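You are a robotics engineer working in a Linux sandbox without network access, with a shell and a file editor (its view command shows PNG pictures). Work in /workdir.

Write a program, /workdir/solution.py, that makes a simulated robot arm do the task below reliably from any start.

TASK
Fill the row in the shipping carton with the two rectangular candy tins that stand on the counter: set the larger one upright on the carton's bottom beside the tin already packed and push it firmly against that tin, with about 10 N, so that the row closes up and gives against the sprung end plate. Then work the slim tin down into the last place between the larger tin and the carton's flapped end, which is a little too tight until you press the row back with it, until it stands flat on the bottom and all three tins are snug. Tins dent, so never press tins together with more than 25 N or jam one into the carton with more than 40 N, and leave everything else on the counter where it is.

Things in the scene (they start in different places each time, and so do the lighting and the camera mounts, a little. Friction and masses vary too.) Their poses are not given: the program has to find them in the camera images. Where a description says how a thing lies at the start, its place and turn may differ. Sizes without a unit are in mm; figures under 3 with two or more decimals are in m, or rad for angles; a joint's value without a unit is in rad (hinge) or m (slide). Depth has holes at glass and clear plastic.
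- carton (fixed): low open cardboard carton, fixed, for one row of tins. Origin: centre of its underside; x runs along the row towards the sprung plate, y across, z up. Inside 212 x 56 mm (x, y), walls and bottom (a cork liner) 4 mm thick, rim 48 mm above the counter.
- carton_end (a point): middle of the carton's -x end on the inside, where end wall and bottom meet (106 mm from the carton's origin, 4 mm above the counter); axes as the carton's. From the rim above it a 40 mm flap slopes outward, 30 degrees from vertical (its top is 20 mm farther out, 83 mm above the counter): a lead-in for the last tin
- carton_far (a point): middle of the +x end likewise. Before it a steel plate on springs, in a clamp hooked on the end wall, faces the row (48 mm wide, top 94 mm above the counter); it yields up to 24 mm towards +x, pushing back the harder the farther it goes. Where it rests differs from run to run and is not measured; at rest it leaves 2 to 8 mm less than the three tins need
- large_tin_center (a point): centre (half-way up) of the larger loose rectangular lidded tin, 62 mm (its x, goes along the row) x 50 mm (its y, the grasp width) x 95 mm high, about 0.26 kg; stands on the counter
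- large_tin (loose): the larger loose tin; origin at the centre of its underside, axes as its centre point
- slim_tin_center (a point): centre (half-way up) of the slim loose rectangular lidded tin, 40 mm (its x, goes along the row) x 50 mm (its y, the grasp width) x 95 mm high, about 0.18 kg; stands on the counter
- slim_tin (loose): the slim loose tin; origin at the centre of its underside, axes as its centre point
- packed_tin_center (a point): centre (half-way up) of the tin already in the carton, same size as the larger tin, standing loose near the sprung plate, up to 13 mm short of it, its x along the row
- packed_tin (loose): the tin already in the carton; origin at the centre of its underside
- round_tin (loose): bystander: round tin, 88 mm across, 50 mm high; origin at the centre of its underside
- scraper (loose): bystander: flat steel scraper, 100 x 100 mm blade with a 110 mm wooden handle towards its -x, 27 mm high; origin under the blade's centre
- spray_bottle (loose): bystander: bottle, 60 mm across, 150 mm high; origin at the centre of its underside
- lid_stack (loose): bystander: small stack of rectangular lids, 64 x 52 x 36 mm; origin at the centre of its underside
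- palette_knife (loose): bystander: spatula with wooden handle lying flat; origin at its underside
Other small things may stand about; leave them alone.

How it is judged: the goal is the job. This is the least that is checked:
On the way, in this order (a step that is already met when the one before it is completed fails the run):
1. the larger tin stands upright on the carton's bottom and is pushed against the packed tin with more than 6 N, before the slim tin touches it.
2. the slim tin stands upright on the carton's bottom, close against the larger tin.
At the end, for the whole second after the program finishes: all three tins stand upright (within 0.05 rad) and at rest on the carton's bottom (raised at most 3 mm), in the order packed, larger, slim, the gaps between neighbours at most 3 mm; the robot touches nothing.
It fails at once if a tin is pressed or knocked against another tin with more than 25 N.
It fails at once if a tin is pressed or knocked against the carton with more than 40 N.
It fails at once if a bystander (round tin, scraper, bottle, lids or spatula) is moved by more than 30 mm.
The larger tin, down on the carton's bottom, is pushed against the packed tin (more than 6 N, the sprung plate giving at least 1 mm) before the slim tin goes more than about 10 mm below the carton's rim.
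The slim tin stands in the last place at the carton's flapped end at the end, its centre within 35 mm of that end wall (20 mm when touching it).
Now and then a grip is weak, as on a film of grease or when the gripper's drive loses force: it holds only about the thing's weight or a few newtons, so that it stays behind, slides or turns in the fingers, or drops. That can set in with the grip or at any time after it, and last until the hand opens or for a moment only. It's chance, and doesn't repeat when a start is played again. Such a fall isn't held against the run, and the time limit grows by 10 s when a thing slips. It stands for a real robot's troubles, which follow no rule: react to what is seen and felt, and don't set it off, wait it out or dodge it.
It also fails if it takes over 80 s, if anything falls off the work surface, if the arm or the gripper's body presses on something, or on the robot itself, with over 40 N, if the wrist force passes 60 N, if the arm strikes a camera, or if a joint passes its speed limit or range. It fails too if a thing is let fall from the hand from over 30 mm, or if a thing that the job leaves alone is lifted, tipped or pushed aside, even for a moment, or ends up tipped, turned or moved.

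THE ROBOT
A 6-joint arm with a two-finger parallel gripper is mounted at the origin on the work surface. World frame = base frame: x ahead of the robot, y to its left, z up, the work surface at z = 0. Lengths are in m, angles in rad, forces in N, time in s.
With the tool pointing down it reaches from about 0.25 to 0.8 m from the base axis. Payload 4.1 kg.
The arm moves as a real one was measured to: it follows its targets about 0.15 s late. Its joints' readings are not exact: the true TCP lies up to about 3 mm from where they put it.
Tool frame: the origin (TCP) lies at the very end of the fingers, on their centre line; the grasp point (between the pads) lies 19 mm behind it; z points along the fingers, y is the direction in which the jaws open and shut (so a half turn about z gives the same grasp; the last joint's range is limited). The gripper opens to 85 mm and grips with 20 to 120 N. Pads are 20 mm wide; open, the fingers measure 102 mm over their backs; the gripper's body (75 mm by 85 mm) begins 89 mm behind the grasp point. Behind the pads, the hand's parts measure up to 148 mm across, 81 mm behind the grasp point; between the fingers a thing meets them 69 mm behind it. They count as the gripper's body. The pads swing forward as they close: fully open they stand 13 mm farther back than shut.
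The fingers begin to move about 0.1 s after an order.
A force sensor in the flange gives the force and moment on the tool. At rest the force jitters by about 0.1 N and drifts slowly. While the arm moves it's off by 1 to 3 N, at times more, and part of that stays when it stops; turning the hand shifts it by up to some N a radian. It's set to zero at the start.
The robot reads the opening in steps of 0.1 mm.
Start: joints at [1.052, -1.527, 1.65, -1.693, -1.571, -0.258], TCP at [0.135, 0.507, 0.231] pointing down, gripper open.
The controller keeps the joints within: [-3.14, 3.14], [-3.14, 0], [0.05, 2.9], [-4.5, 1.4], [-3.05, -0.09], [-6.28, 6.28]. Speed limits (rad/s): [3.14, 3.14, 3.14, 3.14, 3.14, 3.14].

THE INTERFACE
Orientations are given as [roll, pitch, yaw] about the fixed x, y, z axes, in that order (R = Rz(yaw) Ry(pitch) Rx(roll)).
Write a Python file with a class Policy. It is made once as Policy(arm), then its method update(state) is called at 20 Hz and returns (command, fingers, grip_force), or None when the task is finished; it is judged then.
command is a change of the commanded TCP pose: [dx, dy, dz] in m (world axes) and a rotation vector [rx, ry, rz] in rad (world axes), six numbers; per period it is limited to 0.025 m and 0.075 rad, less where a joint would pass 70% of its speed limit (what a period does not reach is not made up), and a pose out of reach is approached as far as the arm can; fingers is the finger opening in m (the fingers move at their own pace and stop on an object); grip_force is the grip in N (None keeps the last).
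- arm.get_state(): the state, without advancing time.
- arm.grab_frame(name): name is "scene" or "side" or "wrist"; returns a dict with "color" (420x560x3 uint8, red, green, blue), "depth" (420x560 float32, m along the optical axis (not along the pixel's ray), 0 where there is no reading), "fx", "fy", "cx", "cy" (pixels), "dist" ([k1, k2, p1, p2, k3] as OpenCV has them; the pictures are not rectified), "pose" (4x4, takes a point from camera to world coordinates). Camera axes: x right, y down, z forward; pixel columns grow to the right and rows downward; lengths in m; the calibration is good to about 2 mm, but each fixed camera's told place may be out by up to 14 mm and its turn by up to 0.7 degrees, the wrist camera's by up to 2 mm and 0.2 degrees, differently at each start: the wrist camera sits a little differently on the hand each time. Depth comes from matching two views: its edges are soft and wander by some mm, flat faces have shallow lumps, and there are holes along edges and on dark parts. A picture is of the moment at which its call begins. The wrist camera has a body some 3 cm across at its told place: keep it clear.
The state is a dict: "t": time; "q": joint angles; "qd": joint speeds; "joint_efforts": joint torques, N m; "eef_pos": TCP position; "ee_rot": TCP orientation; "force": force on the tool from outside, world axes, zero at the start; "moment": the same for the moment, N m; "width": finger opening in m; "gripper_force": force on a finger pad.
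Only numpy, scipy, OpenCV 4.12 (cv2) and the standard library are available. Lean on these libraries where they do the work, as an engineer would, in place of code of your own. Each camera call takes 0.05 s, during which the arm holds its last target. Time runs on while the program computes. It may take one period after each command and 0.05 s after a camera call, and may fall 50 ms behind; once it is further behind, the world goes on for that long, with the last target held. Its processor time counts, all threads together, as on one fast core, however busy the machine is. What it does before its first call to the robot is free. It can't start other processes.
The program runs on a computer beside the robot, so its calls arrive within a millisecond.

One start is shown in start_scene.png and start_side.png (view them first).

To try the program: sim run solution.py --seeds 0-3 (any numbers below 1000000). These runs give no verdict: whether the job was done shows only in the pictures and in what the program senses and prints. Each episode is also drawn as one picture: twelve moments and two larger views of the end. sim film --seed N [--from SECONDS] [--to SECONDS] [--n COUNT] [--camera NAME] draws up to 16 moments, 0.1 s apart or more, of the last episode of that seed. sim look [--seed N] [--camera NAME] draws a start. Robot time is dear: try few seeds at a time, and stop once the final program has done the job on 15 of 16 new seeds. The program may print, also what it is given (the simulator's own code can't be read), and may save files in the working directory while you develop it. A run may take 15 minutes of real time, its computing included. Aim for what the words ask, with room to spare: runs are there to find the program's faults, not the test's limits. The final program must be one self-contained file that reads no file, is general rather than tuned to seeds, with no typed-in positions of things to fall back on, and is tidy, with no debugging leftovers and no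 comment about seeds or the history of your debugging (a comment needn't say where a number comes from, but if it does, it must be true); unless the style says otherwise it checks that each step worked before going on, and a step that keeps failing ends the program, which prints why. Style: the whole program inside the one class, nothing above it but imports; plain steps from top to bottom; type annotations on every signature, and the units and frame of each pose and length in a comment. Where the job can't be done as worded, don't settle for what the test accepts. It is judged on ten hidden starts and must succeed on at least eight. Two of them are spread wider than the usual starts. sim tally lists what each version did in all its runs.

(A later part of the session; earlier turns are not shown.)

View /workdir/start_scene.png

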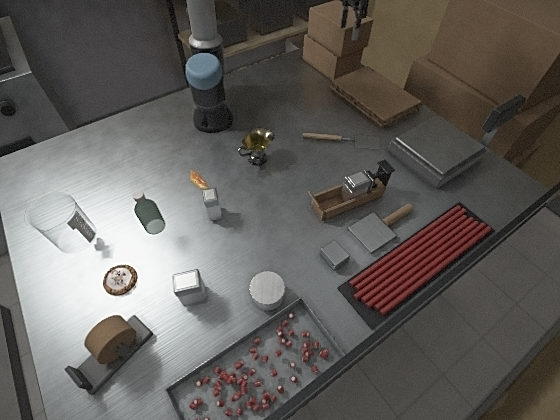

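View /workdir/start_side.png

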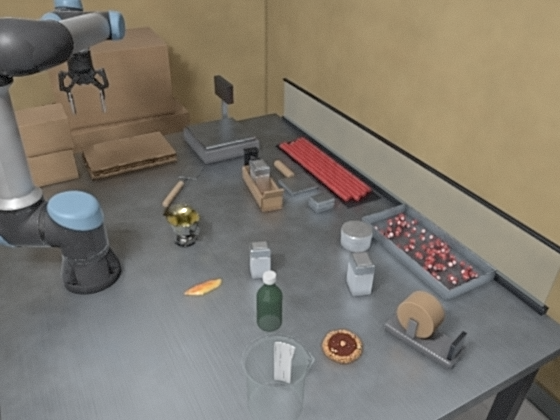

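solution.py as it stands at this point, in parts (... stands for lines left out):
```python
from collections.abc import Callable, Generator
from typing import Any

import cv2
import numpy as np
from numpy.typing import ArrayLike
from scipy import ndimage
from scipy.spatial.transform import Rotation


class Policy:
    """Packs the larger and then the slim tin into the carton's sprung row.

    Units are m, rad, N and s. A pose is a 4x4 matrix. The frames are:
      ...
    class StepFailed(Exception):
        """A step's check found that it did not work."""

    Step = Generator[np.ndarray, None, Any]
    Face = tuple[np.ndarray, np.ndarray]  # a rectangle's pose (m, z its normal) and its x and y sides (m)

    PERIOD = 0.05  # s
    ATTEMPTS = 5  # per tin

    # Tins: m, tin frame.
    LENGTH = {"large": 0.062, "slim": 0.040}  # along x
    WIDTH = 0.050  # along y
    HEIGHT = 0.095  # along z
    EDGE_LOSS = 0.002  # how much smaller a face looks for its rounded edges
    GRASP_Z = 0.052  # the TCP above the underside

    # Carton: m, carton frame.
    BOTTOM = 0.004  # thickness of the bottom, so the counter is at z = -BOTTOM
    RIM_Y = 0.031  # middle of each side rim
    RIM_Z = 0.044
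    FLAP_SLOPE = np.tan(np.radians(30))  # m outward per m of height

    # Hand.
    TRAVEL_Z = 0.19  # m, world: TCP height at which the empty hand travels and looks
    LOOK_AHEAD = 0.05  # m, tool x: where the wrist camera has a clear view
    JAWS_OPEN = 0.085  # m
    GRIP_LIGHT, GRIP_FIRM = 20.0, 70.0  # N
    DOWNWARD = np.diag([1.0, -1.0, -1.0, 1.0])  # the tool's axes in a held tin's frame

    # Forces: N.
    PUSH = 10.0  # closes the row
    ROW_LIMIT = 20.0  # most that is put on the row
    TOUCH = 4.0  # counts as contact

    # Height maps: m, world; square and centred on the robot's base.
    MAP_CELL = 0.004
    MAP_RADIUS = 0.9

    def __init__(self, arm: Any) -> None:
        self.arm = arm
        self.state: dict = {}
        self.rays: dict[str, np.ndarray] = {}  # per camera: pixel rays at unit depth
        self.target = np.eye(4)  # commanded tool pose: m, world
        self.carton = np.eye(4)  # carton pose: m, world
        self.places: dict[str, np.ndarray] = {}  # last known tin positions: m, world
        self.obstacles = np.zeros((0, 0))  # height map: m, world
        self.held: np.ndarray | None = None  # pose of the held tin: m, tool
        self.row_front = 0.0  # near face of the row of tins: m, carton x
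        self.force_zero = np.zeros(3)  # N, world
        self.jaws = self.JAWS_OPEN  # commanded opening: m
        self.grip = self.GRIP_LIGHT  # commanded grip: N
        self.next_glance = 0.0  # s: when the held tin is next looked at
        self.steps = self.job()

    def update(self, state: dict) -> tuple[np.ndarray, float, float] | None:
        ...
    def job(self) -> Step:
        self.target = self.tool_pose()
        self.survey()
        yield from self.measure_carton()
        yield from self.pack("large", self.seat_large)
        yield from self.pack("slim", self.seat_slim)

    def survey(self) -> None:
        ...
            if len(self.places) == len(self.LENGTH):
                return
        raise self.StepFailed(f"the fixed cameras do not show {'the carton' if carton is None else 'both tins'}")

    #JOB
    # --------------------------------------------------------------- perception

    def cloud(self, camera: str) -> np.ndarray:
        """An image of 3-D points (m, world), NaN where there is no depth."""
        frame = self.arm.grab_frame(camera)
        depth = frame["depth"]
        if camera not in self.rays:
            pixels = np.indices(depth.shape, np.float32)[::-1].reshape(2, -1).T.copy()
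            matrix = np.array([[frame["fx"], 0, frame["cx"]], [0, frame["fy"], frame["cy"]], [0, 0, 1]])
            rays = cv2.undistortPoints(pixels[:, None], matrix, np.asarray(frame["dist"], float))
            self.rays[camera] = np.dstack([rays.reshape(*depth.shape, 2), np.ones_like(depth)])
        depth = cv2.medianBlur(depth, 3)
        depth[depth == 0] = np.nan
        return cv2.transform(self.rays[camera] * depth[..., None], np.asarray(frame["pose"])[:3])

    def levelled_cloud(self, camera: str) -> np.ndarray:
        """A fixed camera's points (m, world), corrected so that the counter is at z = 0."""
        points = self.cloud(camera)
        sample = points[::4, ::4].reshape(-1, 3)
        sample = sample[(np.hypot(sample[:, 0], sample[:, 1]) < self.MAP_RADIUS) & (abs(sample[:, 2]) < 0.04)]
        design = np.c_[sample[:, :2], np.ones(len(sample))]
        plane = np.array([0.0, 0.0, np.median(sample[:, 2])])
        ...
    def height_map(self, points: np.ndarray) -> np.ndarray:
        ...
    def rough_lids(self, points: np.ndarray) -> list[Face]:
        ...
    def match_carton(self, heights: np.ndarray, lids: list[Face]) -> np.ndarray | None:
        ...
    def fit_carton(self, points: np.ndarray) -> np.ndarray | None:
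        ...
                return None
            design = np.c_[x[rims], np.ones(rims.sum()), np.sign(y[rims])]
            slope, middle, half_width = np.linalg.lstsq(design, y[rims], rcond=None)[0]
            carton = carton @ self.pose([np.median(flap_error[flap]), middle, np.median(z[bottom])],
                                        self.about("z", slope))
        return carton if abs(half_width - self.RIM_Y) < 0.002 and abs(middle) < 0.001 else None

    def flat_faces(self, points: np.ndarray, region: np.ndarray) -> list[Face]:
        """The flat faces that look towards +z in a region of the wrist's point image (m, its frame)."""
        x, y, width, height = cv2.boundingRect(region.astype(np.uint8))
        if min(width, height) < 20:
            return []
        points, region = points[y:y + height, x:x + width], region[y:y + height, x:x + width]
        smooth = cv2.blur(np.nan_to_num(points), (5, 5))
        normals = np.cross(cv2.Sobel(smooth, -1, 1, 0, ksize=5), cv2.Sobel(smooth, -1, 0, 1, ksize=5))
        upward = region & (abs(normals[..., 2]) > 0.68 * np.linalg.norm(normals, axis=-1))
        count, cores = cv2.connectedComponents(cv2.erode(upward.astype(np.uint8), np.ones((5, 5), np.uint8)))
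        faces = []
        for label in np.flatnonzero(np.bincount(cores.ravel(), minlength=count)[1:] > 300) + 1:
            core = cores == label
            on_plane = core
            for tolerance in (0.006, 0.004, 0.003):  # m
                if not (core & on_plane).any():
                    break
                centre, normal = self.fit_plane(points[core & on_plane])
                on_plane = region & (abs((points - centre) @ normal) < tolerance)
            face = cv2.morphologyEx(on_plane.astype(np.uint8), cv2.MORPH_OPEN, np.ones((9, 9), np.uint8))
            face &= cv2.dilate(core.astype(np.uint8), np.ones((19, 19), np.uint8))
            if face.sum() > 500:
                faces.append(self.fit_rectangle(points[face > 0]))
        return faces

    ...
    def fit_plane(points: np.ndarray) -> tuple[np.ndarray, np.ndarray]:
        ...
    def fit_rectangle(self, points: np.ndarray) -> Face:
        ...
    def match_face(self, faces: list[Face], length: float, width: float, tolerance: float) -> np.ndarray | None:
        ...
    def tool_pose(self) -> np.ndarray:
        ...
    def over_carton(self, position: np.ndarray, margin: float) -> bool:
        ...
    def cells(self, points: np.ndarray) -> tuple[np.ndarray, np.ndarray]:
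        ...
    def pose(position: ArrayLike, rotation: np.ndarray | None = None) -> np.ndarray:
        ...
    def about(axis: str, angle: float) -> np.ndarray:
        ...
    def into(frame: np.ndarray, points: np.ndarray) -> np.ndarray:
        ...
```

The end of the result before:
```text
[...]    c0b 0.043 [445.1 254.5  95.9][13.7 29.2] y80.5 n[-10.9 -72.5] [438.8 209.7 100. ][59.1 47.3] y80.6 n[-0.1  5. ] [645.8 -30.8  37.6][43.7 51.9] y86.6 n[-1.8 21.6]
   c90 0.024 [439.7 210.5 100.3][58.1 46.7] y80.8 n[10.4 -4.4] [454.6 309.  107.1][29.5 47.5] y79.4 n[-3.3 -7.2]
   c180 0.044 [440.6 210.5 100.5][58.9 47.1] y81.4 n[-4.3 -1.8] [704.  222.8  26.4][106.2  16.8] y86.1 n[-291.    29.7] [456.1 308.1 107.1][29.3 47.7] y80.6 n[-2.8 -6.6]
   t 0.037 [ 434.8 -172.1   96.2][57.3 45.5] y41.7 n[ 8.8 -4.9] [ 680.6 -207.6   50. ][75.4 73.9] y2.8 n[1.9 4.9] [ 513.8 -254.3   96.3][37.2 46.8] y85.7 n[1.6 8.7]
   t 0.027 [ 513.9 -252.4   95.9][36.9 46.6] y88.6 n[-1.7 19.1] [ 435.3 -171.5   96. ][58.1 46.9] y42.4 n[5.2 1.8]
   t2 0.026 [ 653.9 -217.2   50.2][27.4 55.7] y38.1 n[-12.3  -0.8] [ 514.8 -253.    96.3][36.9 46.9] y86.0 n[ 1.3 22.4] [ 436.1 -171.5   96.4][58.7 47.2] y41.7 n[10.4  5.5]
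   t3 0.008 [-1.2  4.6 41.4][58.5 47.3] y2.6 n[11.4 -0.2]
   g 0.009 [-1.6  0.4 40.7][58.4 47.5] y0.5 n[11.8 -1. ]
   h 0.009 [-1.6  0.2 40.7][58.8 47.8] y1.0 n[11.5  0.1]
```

```bash
cd /workdir; python3 - <<'E'
s=open('solution.py').read()
s=s.replace("EDGE_LOSS = 0.002","EDGE_LOSS = 0.003")
s=s.replace("    #JOB\n",'''    def measure_carton(self) -> Step:
        """Measures the carton closely, with the wrist camera."""
        for x in (0.06, 0.04, 0.08):  # m, carton
            points = yield from self.look_at((self.carton @ [x, 0, 0, 1])[:3], self.TRAVEL_Z)
            carton = self.fit_carton(points)
            if carton is not None:
                self.carton = carton
                self.row_front = self.find_row_front(points)
                return
        raise self.StepFailed("the wrist camera does not show the carton's rims and flap")

    def pack(self, name: str, seat: Callable[[], Step]) -> Step:
        """Takes a tin, seats it, lets go and looks at the result; if need be, again from where it is."""
        self.erase_obstacle(self.places[name])
        tin = yield from self.locate(name)  # pose: m, world
        for _ in range(self.ATTEMPTS):
            try:
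                yield from self.grasp(name, tin)
                yield from seat()
            except self.StepFailed as failure:
                print(f"At {self.state['t']:.1f} s, {name} tin: {failure}.")
                yield from self.set_down()
            self.places[name] = self.tool_pose()[:3, 3]
            yield from self.release()
            tin = yield from self.locate(name)
            if self.row_pushed and self.is_in_place(name, tin):
                return
        raise self.StepFailed(f"the {name} tin is not in its place after {self.ATTEMPTS} attempts")

    def locate(self, name: str) -> Step:
        """Looks for a tin around its last known place; returns its pose (m, world)."""
        for height in (self.TRAVEL_Z, self.TRAVEL_Z + 0.03, self.TRAVEL_Z + 0.12):  # m, world
            points = yield from self.look_at(self.places[name], height)
            tin = self.find_tin(name, points)
            if tin is not None:
                self.places[name] = tin[:3, 3]
                return tin
        raise self.StepFailed(f"the wrist camera does not show the {name} tin standing")

    def grasp(self, name: str, tin: np.ndarray) -> Step:
        """Grips a tin (pose: m, world) across its width and measures how it sits in the hand."""
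        self.erase_obstacle(tin[:3, 3])
        grasp = tin @ self.pose([0, 0, self.GRASP_Z]) @ self.DOWNWARD  # m, world
        above = grasp @ self.pose([0, 0, -0.07])  # m, world
        self.jaws = self.WIDTH + 0.02
        yield from self.follow([self.pose([*above[:2, 3], max(above[2, 3], 0.165)], above[:3, :3])], 0.25)
        self.tare()
        yield from self.follow([above, grasp], 0.12, 20.0)
        yield from self.pause(0.2)
        yield from self.close_jaws(self.WIDTH)
        self.held_name = name
        self.held = self.find_held_tin()
        if self.held is None:
            raise self.StepFailed("it does not show between the fingers")

    def seat_large(self) -> Step:
        """Sets the larger tin on the bottom beside the packed one and pushes the row back."""
        half = self.LENGTH["large"] / 2  # m
        if not self.is_in_carton():
            x = self.row_front - 0.008 - half  # m, carton
            yield from self.carry(self.carton @ self.pose([x, 0, self.HEIGHT + 0.012]))
            yield from self.steady()
            yield from self.advance([x, 0, self.RIM_Z + 0.005], 0.08, self.TOUCH * 2)
            yield from self.advance([x, 0, self.RIM_Z - 0.004], 0.012, self.TOUCH * 2)
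        yield from self.lower_to_bottom(self.TOUCH * 2)
        yield from self.push_row()

    def push_row(self) -> Step:
        """Slides the held tin along the bottom against the row until the push is felt, then eases off."""
        x, y, z = self.held_position()  # m, carton
        farthest = self.LENGTH["large"] / 2 + self.LENGTH["slim"] + 0.02  # m, carton x
        yield from self.feel([farthest, y, z], 0.012, lambda force: -force[0] > 0.6 * self.PUSH)
        pressed = 0.0  # s
        deadline = self.state["t"] + 8.0  # s
        while pressed < 0.5:
            shortfall = self.PUSH + self.DRAG + self.force()[0]  # N
            pressed += self.PERIOD * (shortfall < 1.0)
            if self.held_position()[0] > farthest or self.state["t"] > deadline:
                raise self.StepFailed("the row does not push back")
            yield from self.nudge([np.clip(0.001 * shortfall, -0.005, 0.005) * self.PERIOD, 0, 0])
        self.check_hold()
        self.row_pushed = True
        yield from self.ease_off(0.02)

    def seat_slim(self) -> Step:
        """Dips the slim tin in over the flap, presses the row back with it and slides it down."""
        half = self.LENGTH["slim"] / 2  # m
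        if not self.is_in_carton():
            inside = half + 0.0015  # m, carton x: just clear of the end wall
            x = min(self.row_front - 0.004 - half, inside)  # m, carton: clear of the larger tin
            dip = self.RIM_Z + 0.004 + (inside - x) / self.FLAP_SLOPE  # m, carton z: clear of the flap
            yield from self.carry(self.carton @ self.pose([x, 0, self.HEIGHT + 0.012]))
            yield from self.steady()
            yield from self.advance([x, 0, self.HEIGHT - 0.004], 0.02, self.TOUCH * 1.5)
            yield from self.advance([x, 0, dip], 0.05, self.TOUCH * 2)
            yield from self.advance([inside, 0, self.RIM_Z + 0.004], 0.012, self.ROW_LIMIT)
            yield from self.advance([inside, 0, self.RIM_Z - 0.005], 0.010, self.ROW_LIMIT)
        yield from self.lower_to_bottom(self.ROW_LIMIT)
        yield from self.ease_off(0.003)

    def is_in_place(self, name: str, tin: np.ndarray) -> bool:
        """Whether a tin (pose: m, world) stands upright on the bottom in its place in the row."""
        x, y, z = self.into(self.carton, tin[:3, 3])  # m, carton
        place = self.LENGTH[name] / 2 + (self.LENGTH["slim"] if name == "large" else 0)  # m, carton x
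        return abs(x - place) < 0.014 and abs(y) < 0.008 and abs(z) < 0.002 and tin[2, 2] > np.cos(0.04)

    # ------------------------------------------------------------ handling a tin

    def close_jaws(self, width: float) -> Step:
        """Closes gently on a thing of a known width (m), centring on it, then grips firmly."""
        self.tare()
        for self.jaws in np.arange(width + 0.008, width - 0.006, -0.001):
            across = self.target[:3, 1]
            yield from self.shift(across * self.give((self.state["force"] - self.force_zero) @ across))
        self.jaws, self.grip = width - 0.02, self.GRIP_FIRM
        yield from self.pause(0.3)
        if abs(self.state["width"] - width) > 0.006:
            raise self.StepFailed("the fingers did not close on it squarely")

    def carry(self, goal: np.ndarray) -> Step:
        """Lifts the held tin and takes it to a pose (m, world), over whatever lies between."""
        yield from self.follow([self.pose([0, 0, 0.012]) @ self.target], 0.04)
        self.check_hold()
        start = self.target @ self.held  # m, world
        distance = np.linalg.norm(goal[:2, 3] - start[:2, 3])  # m
        shares = np.linspace(0, 1, int(distance / 0.01) + 2)
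        line = start[:3, 3] + shares[:, None] * (goal[:3, 3] - start[:3, 3])  # m, world
        needed = np.maximum.accumulate(np.maximum(self.clearance()[self.cells(line)] + 0.018, start[2, 3]))
        ramp = shares * distance  # m: climbs start early, at 45 degrees
        line[:, 2] = np.maximum.accumulate((needed - ramp)[::-1])[::-1] + ramp
        turns = Slerp([0, 1], Rotation.from_matrix([start[:3, :3], goal[:3, :3]]))(shares).as_matrix()
        path = [*map(self.pose, line, turns), goal]  # tin poses: m, world
        yield from self.follow([tin @ np.linalg.inv(self.held) for tin in path], 0.15)

    def steady(self) -> Step:
        """Lets the arm come to rest with the tin hanging free, and zeroes the force."""
        yield from self.pause(0.3)
        self.check_hold()
        self.tare()

    def lower_to_bottom(self, limit: float) -> Step:
        """Lowers the held tin inside the carton, against at most a limit (N), until the bottom is felt."""
        x, y, z = self.held_position()  # m, carton
        yield from self.advance([x, y, min(z, 0.003)], 0.03, limit)
        yield from self.pause(0.15)
        sliding = max(self.force()[2], 0.0)  # N
        x, y, _ = self.held_position()
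        if not (yield from self.feel([x, y, -0.005], 0.004, lambda force: force[2] > sliding + self.TOUCH)):
            raise self.StepFailed("the carton's bottom was not felt")

    def ease_off(self, reach: float) -> Step:
        """Backs away from the row, by at most a reach (m), until it no longer presses on the hand."""
        yield from self.feel(self.held_position() - [reach, 0, 0], 0.008, lambda force: -force[0] < 2.0)

    def set_down(self) -> Step:
        """Puts a tin that is still in the hand on something firm, so that it can be gripped afresh."""
        for _ in range(10):
            if self.held is None:
                return
            depth = self.held[2, 3]  # m, tool z
            try:
                x, y, z = self.held_position()  # m, carton
                over_gap = abs(y) < 0.004 and 0 < x < self.row_front - self.LENGTH[self.held_name] / 2
                below_lids = self.over_carton((self.target @ self.held)[:3, 3], 0.0) and z < self.HEIGHT - 0.005
                if not (over_gap or below_lids or z < 0.0):
                    yield from self.carry(self.free_spot())
                    yield from self.steady()
                    x, y, z = self.held_position()
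                touch = max(self.force()[2], 0.0) + self.TOUCH  # N
                if not (yield from self.feel([x, y, min(z, 0.003)], 0.02, lambda force: force[2] > touch)):
                    yield from self.feel([x, y, -self.BOTTOM - 0.001], 0.008, lambda force: force[2] > touch)
                return
            except self.StepFailed:
                if self.held is not None and self.held[2, 3] < depth - 0.002:
                    return  # it rode up in the fingers, so something bears it

    def release(self) -> Step:
        """Opens the fingers and withdraws the hand."""
        self.held = None
        self.grip = self.GRIP_LIGHT
        for self.jaws in self.state["width"] + np.array([0.001, 0.002, 0.003, 0.004, 0.006, 0.01]):
            yield from self.pause(self.PERIOD)
        self.jaws = min(max(self.jaws, self.WIDTH) + 0.015, self.JAWS_OPEN)
        yield from self.pause(0.25)
        yield from self.follow([self.target @ self.pose([0, 0, -0.06])], 0.12)
        self.jaws = self.JAWS_OPEN

    def check_hold(self) -> None:
        """Looks at the held tin, and fails the step if it has moved in the fingers."""
        seen = self.find_held_tin()  # m, tool
        if seen is None or self.has_slipped(seen):
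            seen = self.find_held_tin()  # one poor picture does not count
        self.next_glance = self.state["t"] + 0.4
        if seen is not None and self.has_slipped(seen):
            self.held = seen
            raise self.StepFailed("it slipped in the fingers")

    def has_slipped(self, seen: np.ndarray) -> bool:
        """Whether the held tin's pose as now seen (m, tool) differs from the one worked with."""
        change = np.linalg.inv(self.held) @ seen  # m, tin
        lid = np.array([0, 0, self.HEIGHT, 1])  # m, tin
        return np.linalg.norm(change @ lid - lid) > 0.003 or change[2, 2] < np.cos(0.04)

    def held_position(self) -> np.ndarray:
        """Where the held tin's underside is commanded to be: m, carton."""
        return self.into(self.carton, (self.target @ self.held)[:3, 3])

    def is_in_carton(self) -> bool:
        """Whether the held tin is already upright between the carton's walls."""
        tin = self.target @ self.held  # m, world
        return self.over_carton(tin[:3, 3], 0.0) and tin[2, 3] < self.RIM_Z and tin[2, 2] > np.cos(0.06)

    # ------------------------------------------------------------------- motion

    def command(self, target: np.ndarray) -> Step:
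        """Commands a tool pose (m, world) for one period, keeping watch on a held tin."""
        turn = Rotation.from_matrix(target[:3, :3] @ self.target[:3, :3].T).as_rotvec()
        change = np.r_[target[:3, 3] - self.target[:3, 3], turn]
        self.target = target
        yield change
        if self.held is not None and self.state["width"] < self.jaws + 0.008:
            self.held = None
            raise self.StepFailed("it fell out of the fingers")
        if self.held is not None and self.state["t"] >= self.next_glance:
            self.check_hold()

    def shift(self, offset: np.ndarray) -> Step:
        """Moves by an offset (m, world) in one period."""
        yield from self.command(self.pose(offset) @ self.target)

    def pause(self, seconds: float) -> Step:
        for _ in range(round(seconds / self.PERIOD)):
            yield from self.command(self.target)

    def follow(self, path: list[np.ndarray], speed: float, limit: float = np.inf) -> Step:
        """Moves smoothly through tool poses (m, world) at a mean speed (m/s); fails at an upward force limit (N)."""
        poses = np.array([self.target, *path])
        turns = Rotation.from_matrix(poses[:, :3, :3])
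        lengths = np.linalg.norm(np.diff(poses[:, :3, 3], axis=0), axis=1)  # m
        angles = (turns[1:] * turns[:-1].inv()).magnitude()  # rad
        times = np.r_[0, np.cumsum(np.hypot(lengths / speed, angles / self.TURN_SPEED) + 1e-6)]  # s
        shares = np.linspace(0, 1, max(int(times[-1] / self.PERIOD), 5) + 2)[1:]
        moments = times[-1] * shares ** 2 * (3 - 2 * shares)  # s
        positions = np.column_stack([np.interp(moments, times, poses[:, axis, 3]) for axis in range(3)])
        for position, turn in zip(positions, Slerp(times, turns)(moments).as_matrix()):
            yield from self.command(self.pose(position, turn))
            if self.force()[2] > limit:
                yield from self.halt()
                raise self.StepFailed("the hand ran into something")

    def look_at(self, place: np.ndarray, height: float) -> Step:
        """Takes the empty hand to a height above a place (both m, world); returns the wrist's points (m, world)."""
        position = place[:2] - self.LOOK_AHEAD * self.carton[:2, 0]  # m, world
        view = self.pose([*position, height], self.carton[:3, :3]) @ self.DOWNWARD  # m, world
        raised = self.pose([0, 0, max(self.TRAVEL_Z - 0.025 - self.target[2, 3], 0)]) @ self.target  # m, world
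        yield from self.follow([raised, view], 0.25)
        yield from self.pause(0.4)
        self.target = self.tool_pose()
        points = self.cloud("wrist")
        points[points[..., 2] > height] = np.nan  # the hand itself
        self.obstacles = np.fmax(self.obstacles, self.height_map(points))
        return points

    def nudge(self, offset: ArrayLike) -> Step:
        """Moves by an offset (m, carton axes) in one period, giving way to the carton's side walls."""
        yield from self.shift(self.carton[:3, :3] @ np.add(offset, [0, self.give(self.force()[1]), 0]))

    def feel(self, goal: ArrayLike, speed: float, stop: Callable[[np.ndarray], bool]) -> Step:
        """Moves the held tin towards a goal (m, carton) at a speed (m/s); returns whether the force stopped it."""
        way = goal - self.held_position()  # m, carton
        periods = int(np.linalg.norm(way) / speed / self.PERIOD) + 1
        for _ in range(periods):
            yield from self.nudge(way / periods)
            if stop(self.force()):
                yield from self.nudge(-way / periods * self.LAG / self.PERIOD)  # takes back what is still under way
                return True
        return False

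    def advance(self, goal: ArrayLike, speed: float, limit: float) -> Step:
        """Moves the held tin to a goal (m, carton) at a speed (m/s), and fails at a force limit (N)."""
        if (yield from self.feel(goal, speed, lambda force: np.linalg.norm(force) > limit)):
            raise self.StepFailed(f"it met more than {limit:.0f} N on its way in")

    def halt(self) -> Step:
        """Takes back the motion that the arm has not yet made."""
        yield from self.shift(np.clip(self.state["eef_pos"] - self.target[:3, 3], -0.024, 0.024))

    def give(self, force: float) -> float:
        """How far (m) to yield in one period to a sideways force (N)."""
        return float(np.clip(2e-5 * (force - np.clip(force, -self.TOUCH, self.TOUCH)), -3e-4, 3e-4))

    def tare(self) -> None:
        self.force_zero = np.array(self.state["force"])

    def force(self) -> np.ndarray:
        """The force on the tool since it was last zeroed: N, carton axes."""
        return (self.state["force"] - self.force_zero) @ self.carton[:3, :3]

    # ---------------------------------------------------------------- obstacles

    def erase_obstacle(self, place: np.ndarray) -> None:
        """Takes a tin that is about to be moved from a place (m, world) off the height map."""
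        row, column = self.cells(place)
        cv2.circle(self.obstacles, (int(column), int(row)), round(0.05 / self.MAP_CELL), 0.0, -1)

    def clearance(self) -> np.ndarray:
        """A map of the height (m, world) at which a carried tin's underside and the hand clear everything."""
        heights = cv2.dilate(np.nan_to_num(self.obstacles, nan=-1.0), np.ones((3, 3), np.uint8))
        heights[heights == -1.0] = self.HEIGHT  # unseen, or glass
        tin, hand = (cv2.dilate(heights, cv2.getStructuringElement(cv2.MORPH_ELLIPSE, (2 * round(radius / self.MAP_CELL) + 1,) * 2))
                     for radius in (0.06, 0.1))  # m
        return np.maximum(tin, hand - 0.06)

    def free_spot(self) -> np.ndarray:
        """The nearest pose (m, world) for the held tin just above bare counter."""
        tin = self.target @ self.held  # m, world
        spots = (np.argwhere(self.clearance() < 0.012) + 0.5) * self.MAP_CELL - self.MAP_RADIUS  # m, world
        spots = spots[abs(np.linalg.norm(spots, axis=1) - 0.525) < 0.2]  # well within reach
        nearest = spots[np.linalg.norm(spots - tin[:2, 3], axis=1).argmin()]
        return self.pose([*nearest, 0.008], self.about("z", np.arctan2(-tin[0, 1], tin[1, 1])))

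''')
s=s.replace('''    def flat_faces(self''','''    def find_row_front(self, points: np.ndarray) -> float:
        """Where the lids of the tins standing in the carton begin (m, carton x), from the wrist's points (m, world)."""
        x, y, z = np.moveaxis(self.into(self.carton, points), -1, 0)  # m, carton
        lids = ((abs(x - 0.08) < 0.1) & (abs(y) < 0.015) & (abs(z - self.HEIGHT) < 0.004)).astype(np.uint8)
        lids = cv2.morphologyEx(lids, cv2.MORPH_OPEN, np.ones((9, 9), np.uint8)) > 0
        return float(np.sort(x[lids])[10]) - self.EDGE_LOSS / 4 if lids.sum() > 1000 else self.row_front

    def find_tin(self, name: str, points: np.ndarray) -> np.ndarray | None:
        """A tin's pose (m, world), from its lid in the wrist's points (m, world)."""
        if self.over_carton(self.places[name], 0.0):
            self.row_front = self.find_row_front(points)
        length = self.LENGTH[name]  # m
        in_row = self.row_front < 0.022 + (self.LENGTH["slim"] if name == "large" else 0)
        others_begin = self.row_front + (length if in_row else -0.002)  # m, carton x
        x, y, z = np.moveaxis(self.into(self.carton, points), -1, 0)  # m, carton
        others = (x > others_begin) & (x < 0.25) & (abs(y) < 0.035) & (z < self.HEIGHT + 0.004)
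        faces = self.flat_faces(points, (z > 0.06) & ~others)
        lid = self.match_face(faces, length, self.WIDTH, 0.007)
        if lid is None:
            return None
        if lid[:3, 0] @ self.carton[:3, 0] < 0:
            lid = lid @ self.pose([0, 0, 0], self.about("z", np.pi))
        if lid[2, 2] > np.cos(0.035):
            lid[:3, :3] = self.about("z", np.arctan2(lid[1, 0], lid[0, 0]))
        return lid @ self.pose([0, 0, -self.HEIGHT])

    def find_held_tin(self) -> np.ndarray | None:
        """The held tin's pose (m, tool), from its lid in a new wrist picture."""
        points = self.cloud("wrist", self.DOWNWARD @ self.mount)  # m, tool turned z up
        x, y, z = np.moveaxis(points, -1, 0)
        faces = self.flat_faces(points, (abs(x) < 0.07) & (abs(y) < 0.028) & (abs(z - 0.035) < 0.04))
        lid = self.match_face(faces, self.LENGTH[self.held_name], self.WIDTH, 0.009)
        if lid is None:
            return None
        lid[:3, :3] = self.about("y", np.arctan2(lid[0, 2], lid[2, 2]))  # the pads allow no other turn
        return self.DOWNWARD @ lid @ self.pose([0, 0, -self.HEIGHT])

    def flat_faces(self''')
s=s.replace('''camera: str) -> np.ndarray:
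        """An image of 3-D points (m, world), NaN where there is no depth."""''','''camera: str, viewpoint: np.ndarray | None = None) -> np.ndarray:
        """An image of points (m, world, or the frame in which a camera pose is given), NaN without depth."""''')
s=s.replace('''        return cv2.transform(self.rays[camera] * depth[..., None], np.asarray(frame["pose"])[:3])''','''        pose = np.asarray(frame["pose"]) if viewpoint is None else viewpoint
        return cv2.transform(self.rays[camera] * depth[..., None], pose[:3])''')
s=s.replace("import Rotation","import Rotation, Slerp")
s=s.replace('''        self.survey()
''','''        self.mount = np.linalg.inv(self.target) @ self.arm.grab_frame("wrist")["pose"]
        self.survey()
''')
s=s.replace('''        self.carton = np.eye(4)''','''        self.mount = np.eye(4)  # wrist camera pose: m, tool
        self.carton = np.eye(4)''')
s=s.replace('''        self.row_front = 0.0''','''        self.held_name = ""
        self.row_pushed = False
        self.row_front = 0.0''')
s=s.replace("    ATTEMPTS =","    LAG = 0.15  # s by which the arm follows its commands\n    ATTEMPTS =")
s=s.replace("    JAWS_OPEN =","    TURN_SPEED = 0.85  # rad/s, mean\n    JAWS_OPEN =")
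s=s.replace("    ROW_LIMIT =","    DRAG = 1.0  # allowance for the pushed tin's own friction\n    ROW_LIMIT =")
open('solution.py','w').write(s)
E
cat > devtail.py <<'E'

import pickle as _pk
_Base=Policy
class Policy(_Base):
    def __init__(s,arm):
        s.L=[]; s.F=[]; s.H=[]; s.key=None; s.last=None
        class A:
            def grab_frame(_,n):
                f=arm.grab_frame(n)
                if n=='scene' and s.key is None: s.key=abs(int(f['pose'][0,3]*1e6))
                if s.held is None: s.F.append((s.state['t'],n,f))
                return f
        super().__init__(A())
    def find_held_tin(s):
        h=super().find_held_tin()
        s.H.append((s.state['t'],None if h is None else np.r_[(h@[0,0,.095,1])[:3]*1e3,h[0,2]*1e3])); return h
    def find_tin(s,n,p):
        t=super().find_tin(n,p)
        print(' find',n,round(s.state['t'],1),None if t is None else (np.round(s.into(s.carton,t[:3,3])*1e3,1).tolist(),round(float(np.arccos(min(1,t[2,2]))),3)),'front',round(s.row_front*1e3,1)); return t
    def inject(s,r,names): return r
    def update(s,st):
        try: r=super().update(st)
        except Exception:
            import traceback; print(traceback.format_exc()); r=None
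        g=s.steps; names=[]
        while g is not None and hasattr(g,'gi_code'): names.append(g.gi_code.co_name); g=g.gi_yieldfrom
        pos=s.into(s.carton,(s.tool_pose()@(s.held if s.held is not None else np.eye(4)))[:3,3])
        s.L.append((st['t'],'/'.join(n for n in names[1:] if n not in('command','shift','nudge','pack')),pos*1e3,s.force(),st['width']*1e3,st['gripper_force']))
        if r is None:
            print(' log',s.key); _pk.dump((s.L,s.H,s.F,s.obstacles,s.carton),open(f'/workdir/data/r_{s.key}.pkl','wb'))
            for ph in('close_jaws','seat_large/lower','push_row','seat_slim/adv','seat_slim/lower'):
                f=[l[3] for l in s.L if ph in l[1]]
                if f: print(' ',ph,np.round(np.abs(f).max(0),1),end='')
            print()
            return r
        return s.inject(r,names)
E
cat > show.py <<'E'
import pickle,sys,numpy as np
np.set_printoptions(precision=1,suppress=True,linewidth=200)
L,H,F,O,C=pickle.load(open(f'data/r_{sys.argv[1]}.pkl','rb'))
a,b,k=float(sys.argv[2]),float(sys.argv[3]),int(sys.argv[4])
rows=[(l[0],f"{l[0]:.2f} {l[1]} {l[2]} F{l[3]} w{l[4]:.1f} g{l[5]:.0f}") for l in L[::k]]+[(t,f"      seen {h}") for t,h in H]
for t,r in sorted(rows,key=lambda r:r[0]):
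    if a<=t<=b: print(r)
E
cat solution.py devtail.py > dev.py; sim run dev.py --seeds 0
```

```text
seed 0: ran (45.38 s, 0.13 s of it while the program computed)
  peaks (forces smoothed over 0.04 s; joint_speed as a share of its limit): {'wrist_N': 11.51, 'joint_speed': 0.39}
  printed:
     find large 5.1 ([-405.9, -82.6, -3.4], 0.0) front 89.7
     find large 27.2 ([65.1, 1.2, 0.2], 0.0) front 34.1
     find slim 28.4 ([-119.5, -1.3, -3.9], 0.0) front 34.1
     find slim 44.0 ([21.4, 1.0, 0.4], 0.0) front 1.1
    Done: the three tins stand in the row.
     log 939921
      close_jaws [0.9 0.9 9.5]  seat_large/lower [0.7 1.5 4.6]  push_row [10.5  1.9  6.6]  seat_slim/adv [10.   0.8  4. ]  seat_slim/lower [6.4 2.8 8.9]
seed 0 drawn, picture: /workdir/pics/film_18_0.png
1 run
```

```bash
cd /workdir; python3 show.py 939921 6 18 8;python3 show.py 939921 18 26 2; python3 show.py 939921 33 43 3
```

View /workdir/pics/film_18_0.png

```text
6.33 grasp/follow [-406.1  -82.9  123.3] F[-0.5  0.4  1.6] w70.0 g0
6.73 grasp/follow [-406.   -82.6   61.8] F[-0.4  0.   0.5] w70.0 g0
7.13 grasp/close_jaws [-405.9  -82.6   48.7] F[-0.1  0.1 -0.3] w64.1 g0
7.53 grasp/close_jaws [-405.9  -82.6   48.6] F[ 0.1 -0.1  0.2] w50.0 g0
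7.93 grasp/close_jaws/pause [-406.2  -83.    49.2] F[ 0.1 -0.7  5.6] w47.7 g71
      seen [  0.8   1.5 -42.3  10.4]
      seen [  0.9   1.6 -42.3  11.1]
8.43 seat_large/carry/follow [-406.7  -83.7    3.2] F[-0.6  0.2 -3.5] w47.6 g72
      seen [  0.9   1.5 -42.3  11.1]
      seen [  0.8   1.6 -42.3  11. ]
8.93 seat_large/carry/follow [-406.7  -83.8   18.1] F[-0.3  0.5 -3.5] w47.6 g72
      seen [  0.8   1.7 -42.3  11.6]
9.38 seat_large/carry/follow [-406.7  -83.8   56.4] F[-0.6 -0.3 -4. ] w47.6 g72
      seen [  0.9   1.6 -42.3  11.1]
9.83 seat_large/carry/follow [-357.4  -74.8   67. ] F[-0.8 -0.1 -3.1] w47.6 g72
      seen [  0.8   1.8 -42.3  11.4]
10.28 seat_large/carry/follow [-282.   -61.1   67.1] F[-1.   0.8 -3.5] w47.6 g72
      seen [  0.8   1.8 -42.3  10.6]
10.73 seat_large/carry/follow [-205.9  -47.    90.1] F[-0.9  0.7 -4.2] w47.6 g72
      seen [  0.6   1.7 -42.3  11.3]
11.18 seat_large/carry/follow [-129.5  -33.2  111.8] F[ 0.3  2.3 -4.3] w47.6 g72
      seen [  1.    1.6 -42.3  11.3]
11.63 seat_large/carry/follow [-52.6 -19.  111.9] F[-0.6  2.4 -2.1] w47.6 g72
      seen [  0.9   1.7 -42.3  10.3]
12.08 seat_large/carry/follow [  9.4  -7.5 111.9] F[ 0.4  2.4 -3.4] w47.6 g72
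      seen [  0.9   1.6 -42.3  10.8]
12.53 seat_large/carry/follow [ 47.3  -0.5 113.6] F[ 1.7  3.2 -2.6] w47.6 g72
      seen [  0.7   1.4 -42.3  11. ]
12.98 seat_large/steady/pause [ 50.6   0.2 106.8] F[ 0.3  3.  -2.7] w47.6 g72
      seen [  0.7   1.7 -42.3   9.9]
      seen [  0.9   1.5 -42.3  10.5]
13.48 seat_large/advance/feel [50.6  0.1 90.7] F[ 0.6  1.  -0.2] w47.6 g72
      seen [  1.    1.5 -42.3  11.1]
      seen [  0.8   1.8 -42.3  11.1]
13.98 seat_large/advance/feel [50.6  0.3 56.7] F[0.2 0.7 0.2] w47.6 g72
      seen [  0.9   1.6 -42.3  12.2]
14.43 seat_large/advance/feel [50.6  0.2 45.6] F[-0.3  0.2 -0.7] w47.6 g72
      seen [  1.    1.6 -42.3  11.6]
14.88 seat_large/lower_to_bottom/advance/feel [50.6  0.2 41.1] F[-0.1  0.3 -0.4] w47.6 g72
      seen [  0.6   1.4 -42.3  10.2]
15.33 seat_large/lower_to_bottom/advance/feel [50.6  0.2 31.8] F[ 0.3  0.4 -0.4] w47.6 g72
      seen [  0.8   1.4 -42.3   9.3]
15.78 seat_large/lower_to_bottom/advance/feel [50.6  0.2 20.2] F[ 0.5 -0.1 -0.3] w47.6 g72
      seen [  0.9   1.6 -42.3  11.5]
16.23 seat_large/lower_to_bottom/advance/feel [50.6  0.2  8.3] F[ 0.3  0.3 -0.1] w47.6 g72
      seen [  0.9   1.6 -42.3  10.4]
16.68 seat_large/lower_to_bottom/feel [50.6  0.2  2.5] F[ 0.4  0.5 -0.5] w47.6 g72
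      seen [  0.9   1.6 -42.3  11.9]
17.13 seat_large/lower_to_bottom/feel [50.6  0.2  1. ] F[0.2 0.2 0.1] w47.6 g72
      seen [  0.9   1.7 -42.3  11.6]
17.58 seat_large/push_row/feel [51.4  0.   0.5] F[-0.6  0.4  1.2] w47.6 g73
      seen [  0.9   1.7 -42.3  13.6]
      seen [  0.9   1.7 -42.3  12.9]
18.08 seat_large/push_row/feel [56.4  0.1  0.6] F[-0.3 -0.   1.1] w47.6 g73
18.18 seat_large/push_row/feel [57.3  0.1  0.6] F[-0.8  0.1  0.9] w47.6 g73
18.28 seat_large/push_row/feel [58.4  0.1  0.6] F[-0.7 -0.2  0.9] w47.6 g73
18.38 seat_large/push_row/feel [59.5  0.1  0.5] F[-1.  -0.1  1.1] w47.6 g72
      seen [  2.2   1.5 -42.3  14.9]
18.53 seat_large/push_row/feel [60.9  0.1  0.5] F[-1.4  0.2  1.5] w47.6 g72
18.63 seat_large/push_row/feel [61.9  0.1  0.5] F[-1.2  0.3  0.6] w47.6 g72
18.73 seat_large/push_row/feel [63.   0.1  0.5] F[-1.   0.4  1.1] w47.6 g72
      seen [  2.    1.7 -42.3  14.1]
18.88 seat_large/push_row/feel [64.6  0.1  0.5] F[-2.5 -0.2  0.2] w47.6 g72
18.98 seat_large/push_row/feel [65.1  0.1  0.4] F[-5.4  0.2  0.4] w47.6 g72
19.08 seat_large/push_row/feel [66.   0.1  0.4] F[-5.9  0.7  0.7] w47.6 g72
19.18 seat_large/push_row [67.1  0.1  0.4] F[-6.2  1.1  1.2] w47.6 g72
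      seen None
      seen None
19.38 seat_large/push_row [66.8  0.1  0.4] F[-3.9  0.8  0.4] w47.6 g72
19.48 seat_large/push_row [66.9  0.2  0.4] F[-5.5  1.1  0.4] w47.6 g72
19.58 seat_large/push_row [67.2  0.1  0.4] F[-6.   0.7  0.9] w47.6 g72
      seen None
      seen None
19.78 seat_large/push_row [67.8  0.1  0.4] F[-6.4  0.7  1.4] w47.6 g72
19.88 seat_large/push_row [68.1  0.1  0.4] F[-6.8  1.2  1.4] w47.6 g72
19.98 seat_large/push_row [68.5  0.1  0.4] F[-7.3  1.2  1.4] w47.6 g73
      seen None
      seen None
20.18 seat_large/push_row [69.1  0.1  0.4] F[-7.4  1.1  1.6] w47.6 g73
20.28 seat_large/push_row [69.3  0.1  0.4] F[-7.9  1.4  1.7] w47.6 g73
20.38 seat_large/push_row [69.6  0.1  0.4] F[-8.   1.1  1.7] w47.6 g73
      seen None
      seen None
20.58 seat_large/push_row [70.   0.1  0.4] F[-8.2  1.1  1.8] w47.6 g73
20.68 seat_large/push_row [70.2  0.1  0.5] F[-8.7  0.8  1.8] w47.6 g73
20.78 seat_large/push_row [70.4  0.1  0.4] F[-8.7  1.3  1.8] w47.6 g73
      seen None
      seen None
20.98 seat_large/push_row [70.8  0.1  0.4] F[-9.   1.3  2. ] w47.6 g73
21.08 seat_large/push_row [70.9  0.1  0.4] F[-9.2  1.3  1.9] w47.6 g73
21.18 seat_large/push_row [71.1  0.1  0.4] F[-8.9  1.5  2.1] w47.6 g73
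      seen None
      seen None
21.38 seat_large/push_row [71.3  0.1  0.4] F[-9.2  1.5  2. ] w47.6 g73
21.48 seat_large/push_row [71.5  0.1  0.4] F[-9.3  1.4  2.2] w47.6 g73
21.58 seat_large/push_row [71.6  0.1  0.4] F[-9.4  1.6  1.9] w47.6 g73
      seen None
      seen None
21.78 seat_large/push_row [71.8  0.1  0.4] F[-9.5  1.2  2.2] w47.6 g73
21.88 seat_large/push_row [71.9  0.1  0.4] F[-9.7  1.5  2.5] w47.6 g73
21.98 seat_large/push_row [72.1  0.1  0.4] F[-9.7  1.6  2.3] w47.6 g73
      seen None
      seen None
22.18 seat_large/push_row [72.3  0.1  0.4] F[-9.8  1.6  2.1] w47.6 g73
22.28 seat_large/push_row [72.3  0.1  0.4] F[-9.9  1.4  2.1] w47.6 g73
22.38 seat_large/push_row [72.4  0.1  0.4] F[-10.    1.5   2.3] w47.6 g73
      seen None
      seen None
22.58 seat_large/push_row [72.6  0.1  0.4] F[-10.    1.5   2.3] w47.6 g73
22.68 seat_large/push_row [72.7  0.1  0.4] F[-10.1   1.4   2.2] w47.6 g73
22.78 seat_large/push_row [72.7  0.1  0.4] F[-10.3   1.4   2.1] w47.6 g73
      seen None
      seen None
22.98 seat_large/push_row [72.8  0.1  0.4] F[-10.3   1.5   2.3] w47.6 g73
23.08 seat_large/push_row [72.9  0.1  0.4] F[-10.3   1.7   2.3] w47.6 g73
23.18 seat_large/push_row [73.   0.1  0.5] F[-10.5   1.9   2.4] w47.6 g73
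      seen None
      seen None
23.38 seat_large/push_row/ease_off/feel [73.   0.1  0.4] F[-10.5   1.6   2.3] w47.6 g73
      seen None
      seen None
23.58 seat_large/push_row/ease_off/feel [73.   0.   0.4] F[-9.4  1.1  1.7] w47.6 g73
23.68 seat_large/push_row/ease_off/feel [72.8  0.1  0.4] F[-7.6  1.2  1.6] w47.6 g72
23.78 seat_large/push_row/ease_off/feel [72.2  0.1  0.4] F[-7.1  0.5  1.3] w47.6 g72
      seen None
      seen None
23.98 seat_large/push_row/ease_off/feel [71.2  0.1  0.4] F[-6.6  0.7  0.8] w47.6 g72
24.08 seat_large/push_row/ease_off/feel [70.7  0.1  0.4] F[-6.2  0.4  0.5] w47.6 g72
24.18 seat_large/push_row/ease_off/feel [70.   0.1  0.4] F[-5.6  0.5  0.6] w47.6 g72
      seen None
      seen None
24.38 seat_large/push_row/ease_off/feel [69.   0.1  0.4] F[-5.3  0.4  0.4] w47.6 g72
24.48 seat_large/push_row/ease_off/feel [68.5  0.1  0.4] F[-4.6  0.4  0.1] w47.6 g72
24.58 seat_large/push_row/ease_off/feel [67.8  0.1  0.4] F[-3.9  0.2  0.6] w47.6 g72
      seen None
      seen None
24.78 seat_large/push_row/ease_off/feel [66.8  0.1  0.4] F[-3.2  1.   0.3] w47.6 g72
24.88 seat_large/push_row/ease_off/feel [66.3  0.1  0.4] F[-2.7  0.6  0.4] w47.6 g72
24.98 seat_large/push_row/ease_off/feel [65.6  0.1  0.4] F[-2.6  0.5  0.4] w47.6 g72
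      seen None
      seen None
25.18 seat_large/push_row/ease_off/feel [64.7  0.1  0.5] F[-1.7  0.6  0.6] w47.6 g72
25.28 release/pause [64.2  1.7 53.2] F[-1.8  0.7  1. ] w47.6 g72
25.38 release/pause [64.4  1.7 53.1] F[-2.5  0.1 -1. ] w48.6 g40
25.48 release/pause [64.9  1.6 53.2] F[0.2 1.1 2.1] w50.6 g0
25.58 release/pause [65.   1.5 53.3] F[0.4 0.1 2.1] w53.4 g0
25.68 release/pause [65.1  1.5 53.3] F[0.5 0.5 2.3] w63.5 g0
25.78 release/follow [65.1  1.5 53.3] F[0.6 0.2 2.5] w72.4 g0
25.88 release/follow [65.1  1.6 53.6] F[0.3 0.3 1.9] w72.6 g0
25.98 release/follow [65.   1.7 57.2] F[0.5 0.6 1.7] w72.6 g0
33.13 seat_slim/carry/follow [-80.2  -2.5  95.8] F[ 1.2 -2.  -3.4] w47.6 g72
      seen [  1.1   1.8 -42.2  20.3]
33.33 seat_slim/carry/follow [-54.2  -1.5  98. ] F[ 1.1 -2.2 -3.3] w47.6 g72
33.48 seat_slim/carry/follow [-37.1  -1.1 106.7] F[ 2.8 -2.8 -2.4] w47.6 g72
      seen [  1.5   1.7 -42.2  22.9]
33.68 seat_slim/carry/follow [-14.2  -0.6 114. ] F[ 2.5 -4.  -1.8] w47.6 g72
33.83 seat_slim/carry/follow [ -2.1  -0.2 114.6] F[ 2.  -5.  -2.6] w47.6 g72
33.98 seat_slim/carry/follow [  7.4  -0.1 112.9] F[ 2.5 -4.5 -1.8] w47.6 g72
      seen [  1.5   1.5 -42.2  24.9]
34.18 seat_slim/steady/pause [  9.8   0.2 107.7] F[ 2.6 -4.4 -2.5] w47.6 g72
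34.33 seat_slim/steady/pause [  9.9   0.2 106.9] F[ 2.5 -4.6 -2.5] w47.6 g72
      seen [  1.2   1.6 -42.2  23.1]
      seen [  1.2   1.8 -42.2  21.3]
34.58 seat_slim/advance/feel [ 10.    0.1 106.7] F[-0.1 -0.1 -0.1] w47.6 g72
34.73 seat_slim/advance/feel [ 10.    0.1 104.7] F[0.1 0.  0.1] w47.6 g72
      seen [  1.4   1.9 -42.2  22.4]
34.93 seat_slim/advance/feel [ 10.    0.2 101.5] F[ 0.5 -0.  -0.4] w47.6 g72
35.08 seat_slim/advance/feel [10.   0.1 99.1] F[-0.1 -0.2 -0.3] w47.6 g72
      seen [  1.2   1.7 -42.2  22.1]
35.28 seat_slim/advance/feel [10.   0.2 95.6] F[ 0.4  0.7 -0.2] w47.6 g72
35.43 seat_slim/advance/feel [10.   0.2 93.4] F[-0.2  0.  -0.1] w47.6 g72
35.58 seat_slim/advance/feel [10.   0.1 89.8] F[-0.2 -0.2  0.3] w47.6 g72
      seen [  1.3   1.7 -42.2  23.3]
35.78 seat_slim/advance/feel [10.   0.1 82.9] F[ 0.2  0.  -0.1] w47.6 g72
35.93 seat_slim/advance/feel [10.   0.1 76.5] F[0.3 0.6 0.2] w47.6 g72
      seen [  1.1   1.7 -42.2  21.7]
36.13 seat_slim/advance/feel [10.   0.2 68.8] F[ 0.1  0.4 -0.2] w47.6 g72
36.28 seat_slim/advance/feel [10.6  0.2 66.6] F[ 0.2  0.3 -0.4] w47.6 g72
      seen [  1.3   1.8 -42.2  21.8]
36.48 seat_slim/advance/feel [11.7  0.2 64.6] F[-0.3  0.2 -0.3] w47.6 g72
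36.63 seat_slim/advance/feel [12.1  0.1 63.4] F[-2.   0.5  0.4] w47.6 g72
36.78 seat_slim/advance/feel [12.6  0.1 62. ] F[-4.6  0.5  0.6] w47.6 g72
      seen [  1.4   1.6 -42.2  32.8]
36.98 seat_slim/advance/feel [13.4  0.1 60.3] F[-5.  0.  1.] w47.6 g72
37.13 seat_slim/advance/feel [14.1  0.1 58.9] F[-6.2  0.2  0.7] w47.6 g72
      seen [  1.2   1.7 -42.2  32.7]
37.33 seat_slim/advance/feel [15.1  0.1 57.1] F[-6.8  0.3  1. ] w47.6 g72
37.48 seat_slim/advance/feel [15.8  0.  55.9] F[-7.5  0.3  0.9] w47.6 g72
      seen [  1.2   1.8 -42.2  36.4]
37.68 seat_slim/advance/feel [16.7  0.1 54. ] F[-7.9  0.6  1. ] w47.6 g72
37.83 seat_slim/advance/feel [17.4  0.  52.8] F[-8.   0.4  1.3] w47.6 g72
37.98 seat_slim/advance/feel [18.1  0.  51.3] F[-8.8  0.2  1. ] w47.6 g72
      seen [  1.3   1.7 -42.2  36.8]
38.18 seat_slim/advance/feel [19.   0.  49.7] F[-9.5  0.3  1.3] w47.6 g72
38.33 seat_slim/advance/feel [19.7 -0.  48.3] F[-9.5 -0.4  1.1] w47.6 g72
      seen [  1.4   1.6 -42.2  42. ]
38.53 seat_slim/advance/feel [20.  -0.  46.6] F[-9.5  0.3  1.6] w47.6 g72
38.68 seat_slim/advance/feel [20.1 -0.1 45.3] F[-8.5  0.1  2.5] w47.6 g72
      seen [  1.3   1.7 -42.2  37.5]
38.88 seat_slim/advance/feel [20.3 -0.2 43.7] F[-7.2 -0.1  1.8] w47.6 g72
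39.03 seat_slim/advance/feel [20.4 -0.1 42.3] F[-6.5  0.1  2.1] w47.6 g72
39.18 seat_slim/advance/feel [20.4 -0.1 40.9] F[-6.   0.7  2.4] w47.6 g72
      seen [  1.    1.8 -42.2  35. ]
39.38 seat_slim/lower_to_bottom/advance/feel [20.5 -0.1 39.1] F[-6.1  0.2  2.6] w47.6 g72
39.53 seat_slim/lower_to_bottom/advance/feel [20.5 -0.1 35.7] F[-5.8  0.4  2.4] w47.6 g72
      seen [  1.1   1.7 -42.2  34.3]
39.73 seat_slim/lower_to_bottom/advance/feel [20.5 -0.1 30.5] F[-5.9  0.2  3.1] w47.6 g72
39.88 seat_slim/lower_to_bottom/advance/feel [20.6 -0.1 26.7] F[-5.6  0.2  2.8] w47.6 g72
      seen [  1.3   1.6 -42.2  35.4]
40.08 seat_slim/lower_to_bottom/advance/feel [20.6 -0.1 21.1] F[-5.4  0.7  2.3] w47.6 g72
40.23 seat_slim/lower_to_bottom/advance/feel [20.6 -0.1 17.6] F[-5.1  0.4  2.9] w47.6 g72
40.38 seat_slim/lower_to_bottom/advance/feel [20.7 -0.1 13.3] F[-4.4  0.3  3.1] w47.6 g72
      seen [  1.4   1.7 -42.2  34.3]
40.58 seat_slim/lower_to_bottom/advance/feel [20.7 -0.1  8.5] F[-4.1  0.1  3. ] w47.6 g72
40.73 seat_slim/lower_to_bottom/pause [20.7 -0.1  4.6] F[-4.3  0.4  3.2] w47.6 g72
      seen [  1.3   1.7 -42.2  34.7]
40.93 seat_slim/lower_to_bottom/feel [20.7 -0.1  3.1] F[-3.7  0.8  3.4] w47.6 g72
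41.08 seat_slim/lower_to_bottom/feel [20.8 -0.1  2.6] F[-3.8  0.6  3.3] w47.6 g72
      seen [  1.4   1.6 -42.2  36.5]
41.28 seat_slim/lower_to_bottom/feel [20.8 -0.1  1.9] F[-3.8  0.1  3.1] w47.6 g72
41.43 seat_slim/lower_to_bottom/feel [20.8 -0.1  1.4] F[-3.6  0.1  3. ] w47.6 g72
41.58 seat_slim/lower_to_bottom/feel [20.8 -0.1  0.8] F[-3.6  0.   3.2] w47.6 g72
      seen [  2.4   1.7 -42.2  36.2]
41.78 seat_slim/lower_to_bottom/feel [20.8 -0.2  0.3] F[-3.4  2.8  8.9] w47.6 g73
41.93 seat_slim/ease_off/feel [20.7 -0.2  0.3] F[-2.7  2.   6.6] w47.6 g73
      seen [  2.8   1.7 -42.1  41.3]
42.13 release/pause [20.5  1.6 53.1] F[-0.5  0.4  4.3] w47.6 g73
42.28 release/pause [20.9  1.8 52.8] F[-1.9 -0.8 -0.7] w49.5 g13
42.43 release/pause [21.2  1.8 52.9] F[0.1 0.1 1.9] w53.4 g0
42.58 release/pause [21.3  1.7 52.9] F[0.1 0.2 2.2] w71.0 g0
42.73 release/follow [21.2  1.8 53.2] F[0.2 0.2 1.4] w72.6 g0
42.88 release/follow [21.   1.9 60.9] F[0.8 0.2 0.1] w72.6 g0
```

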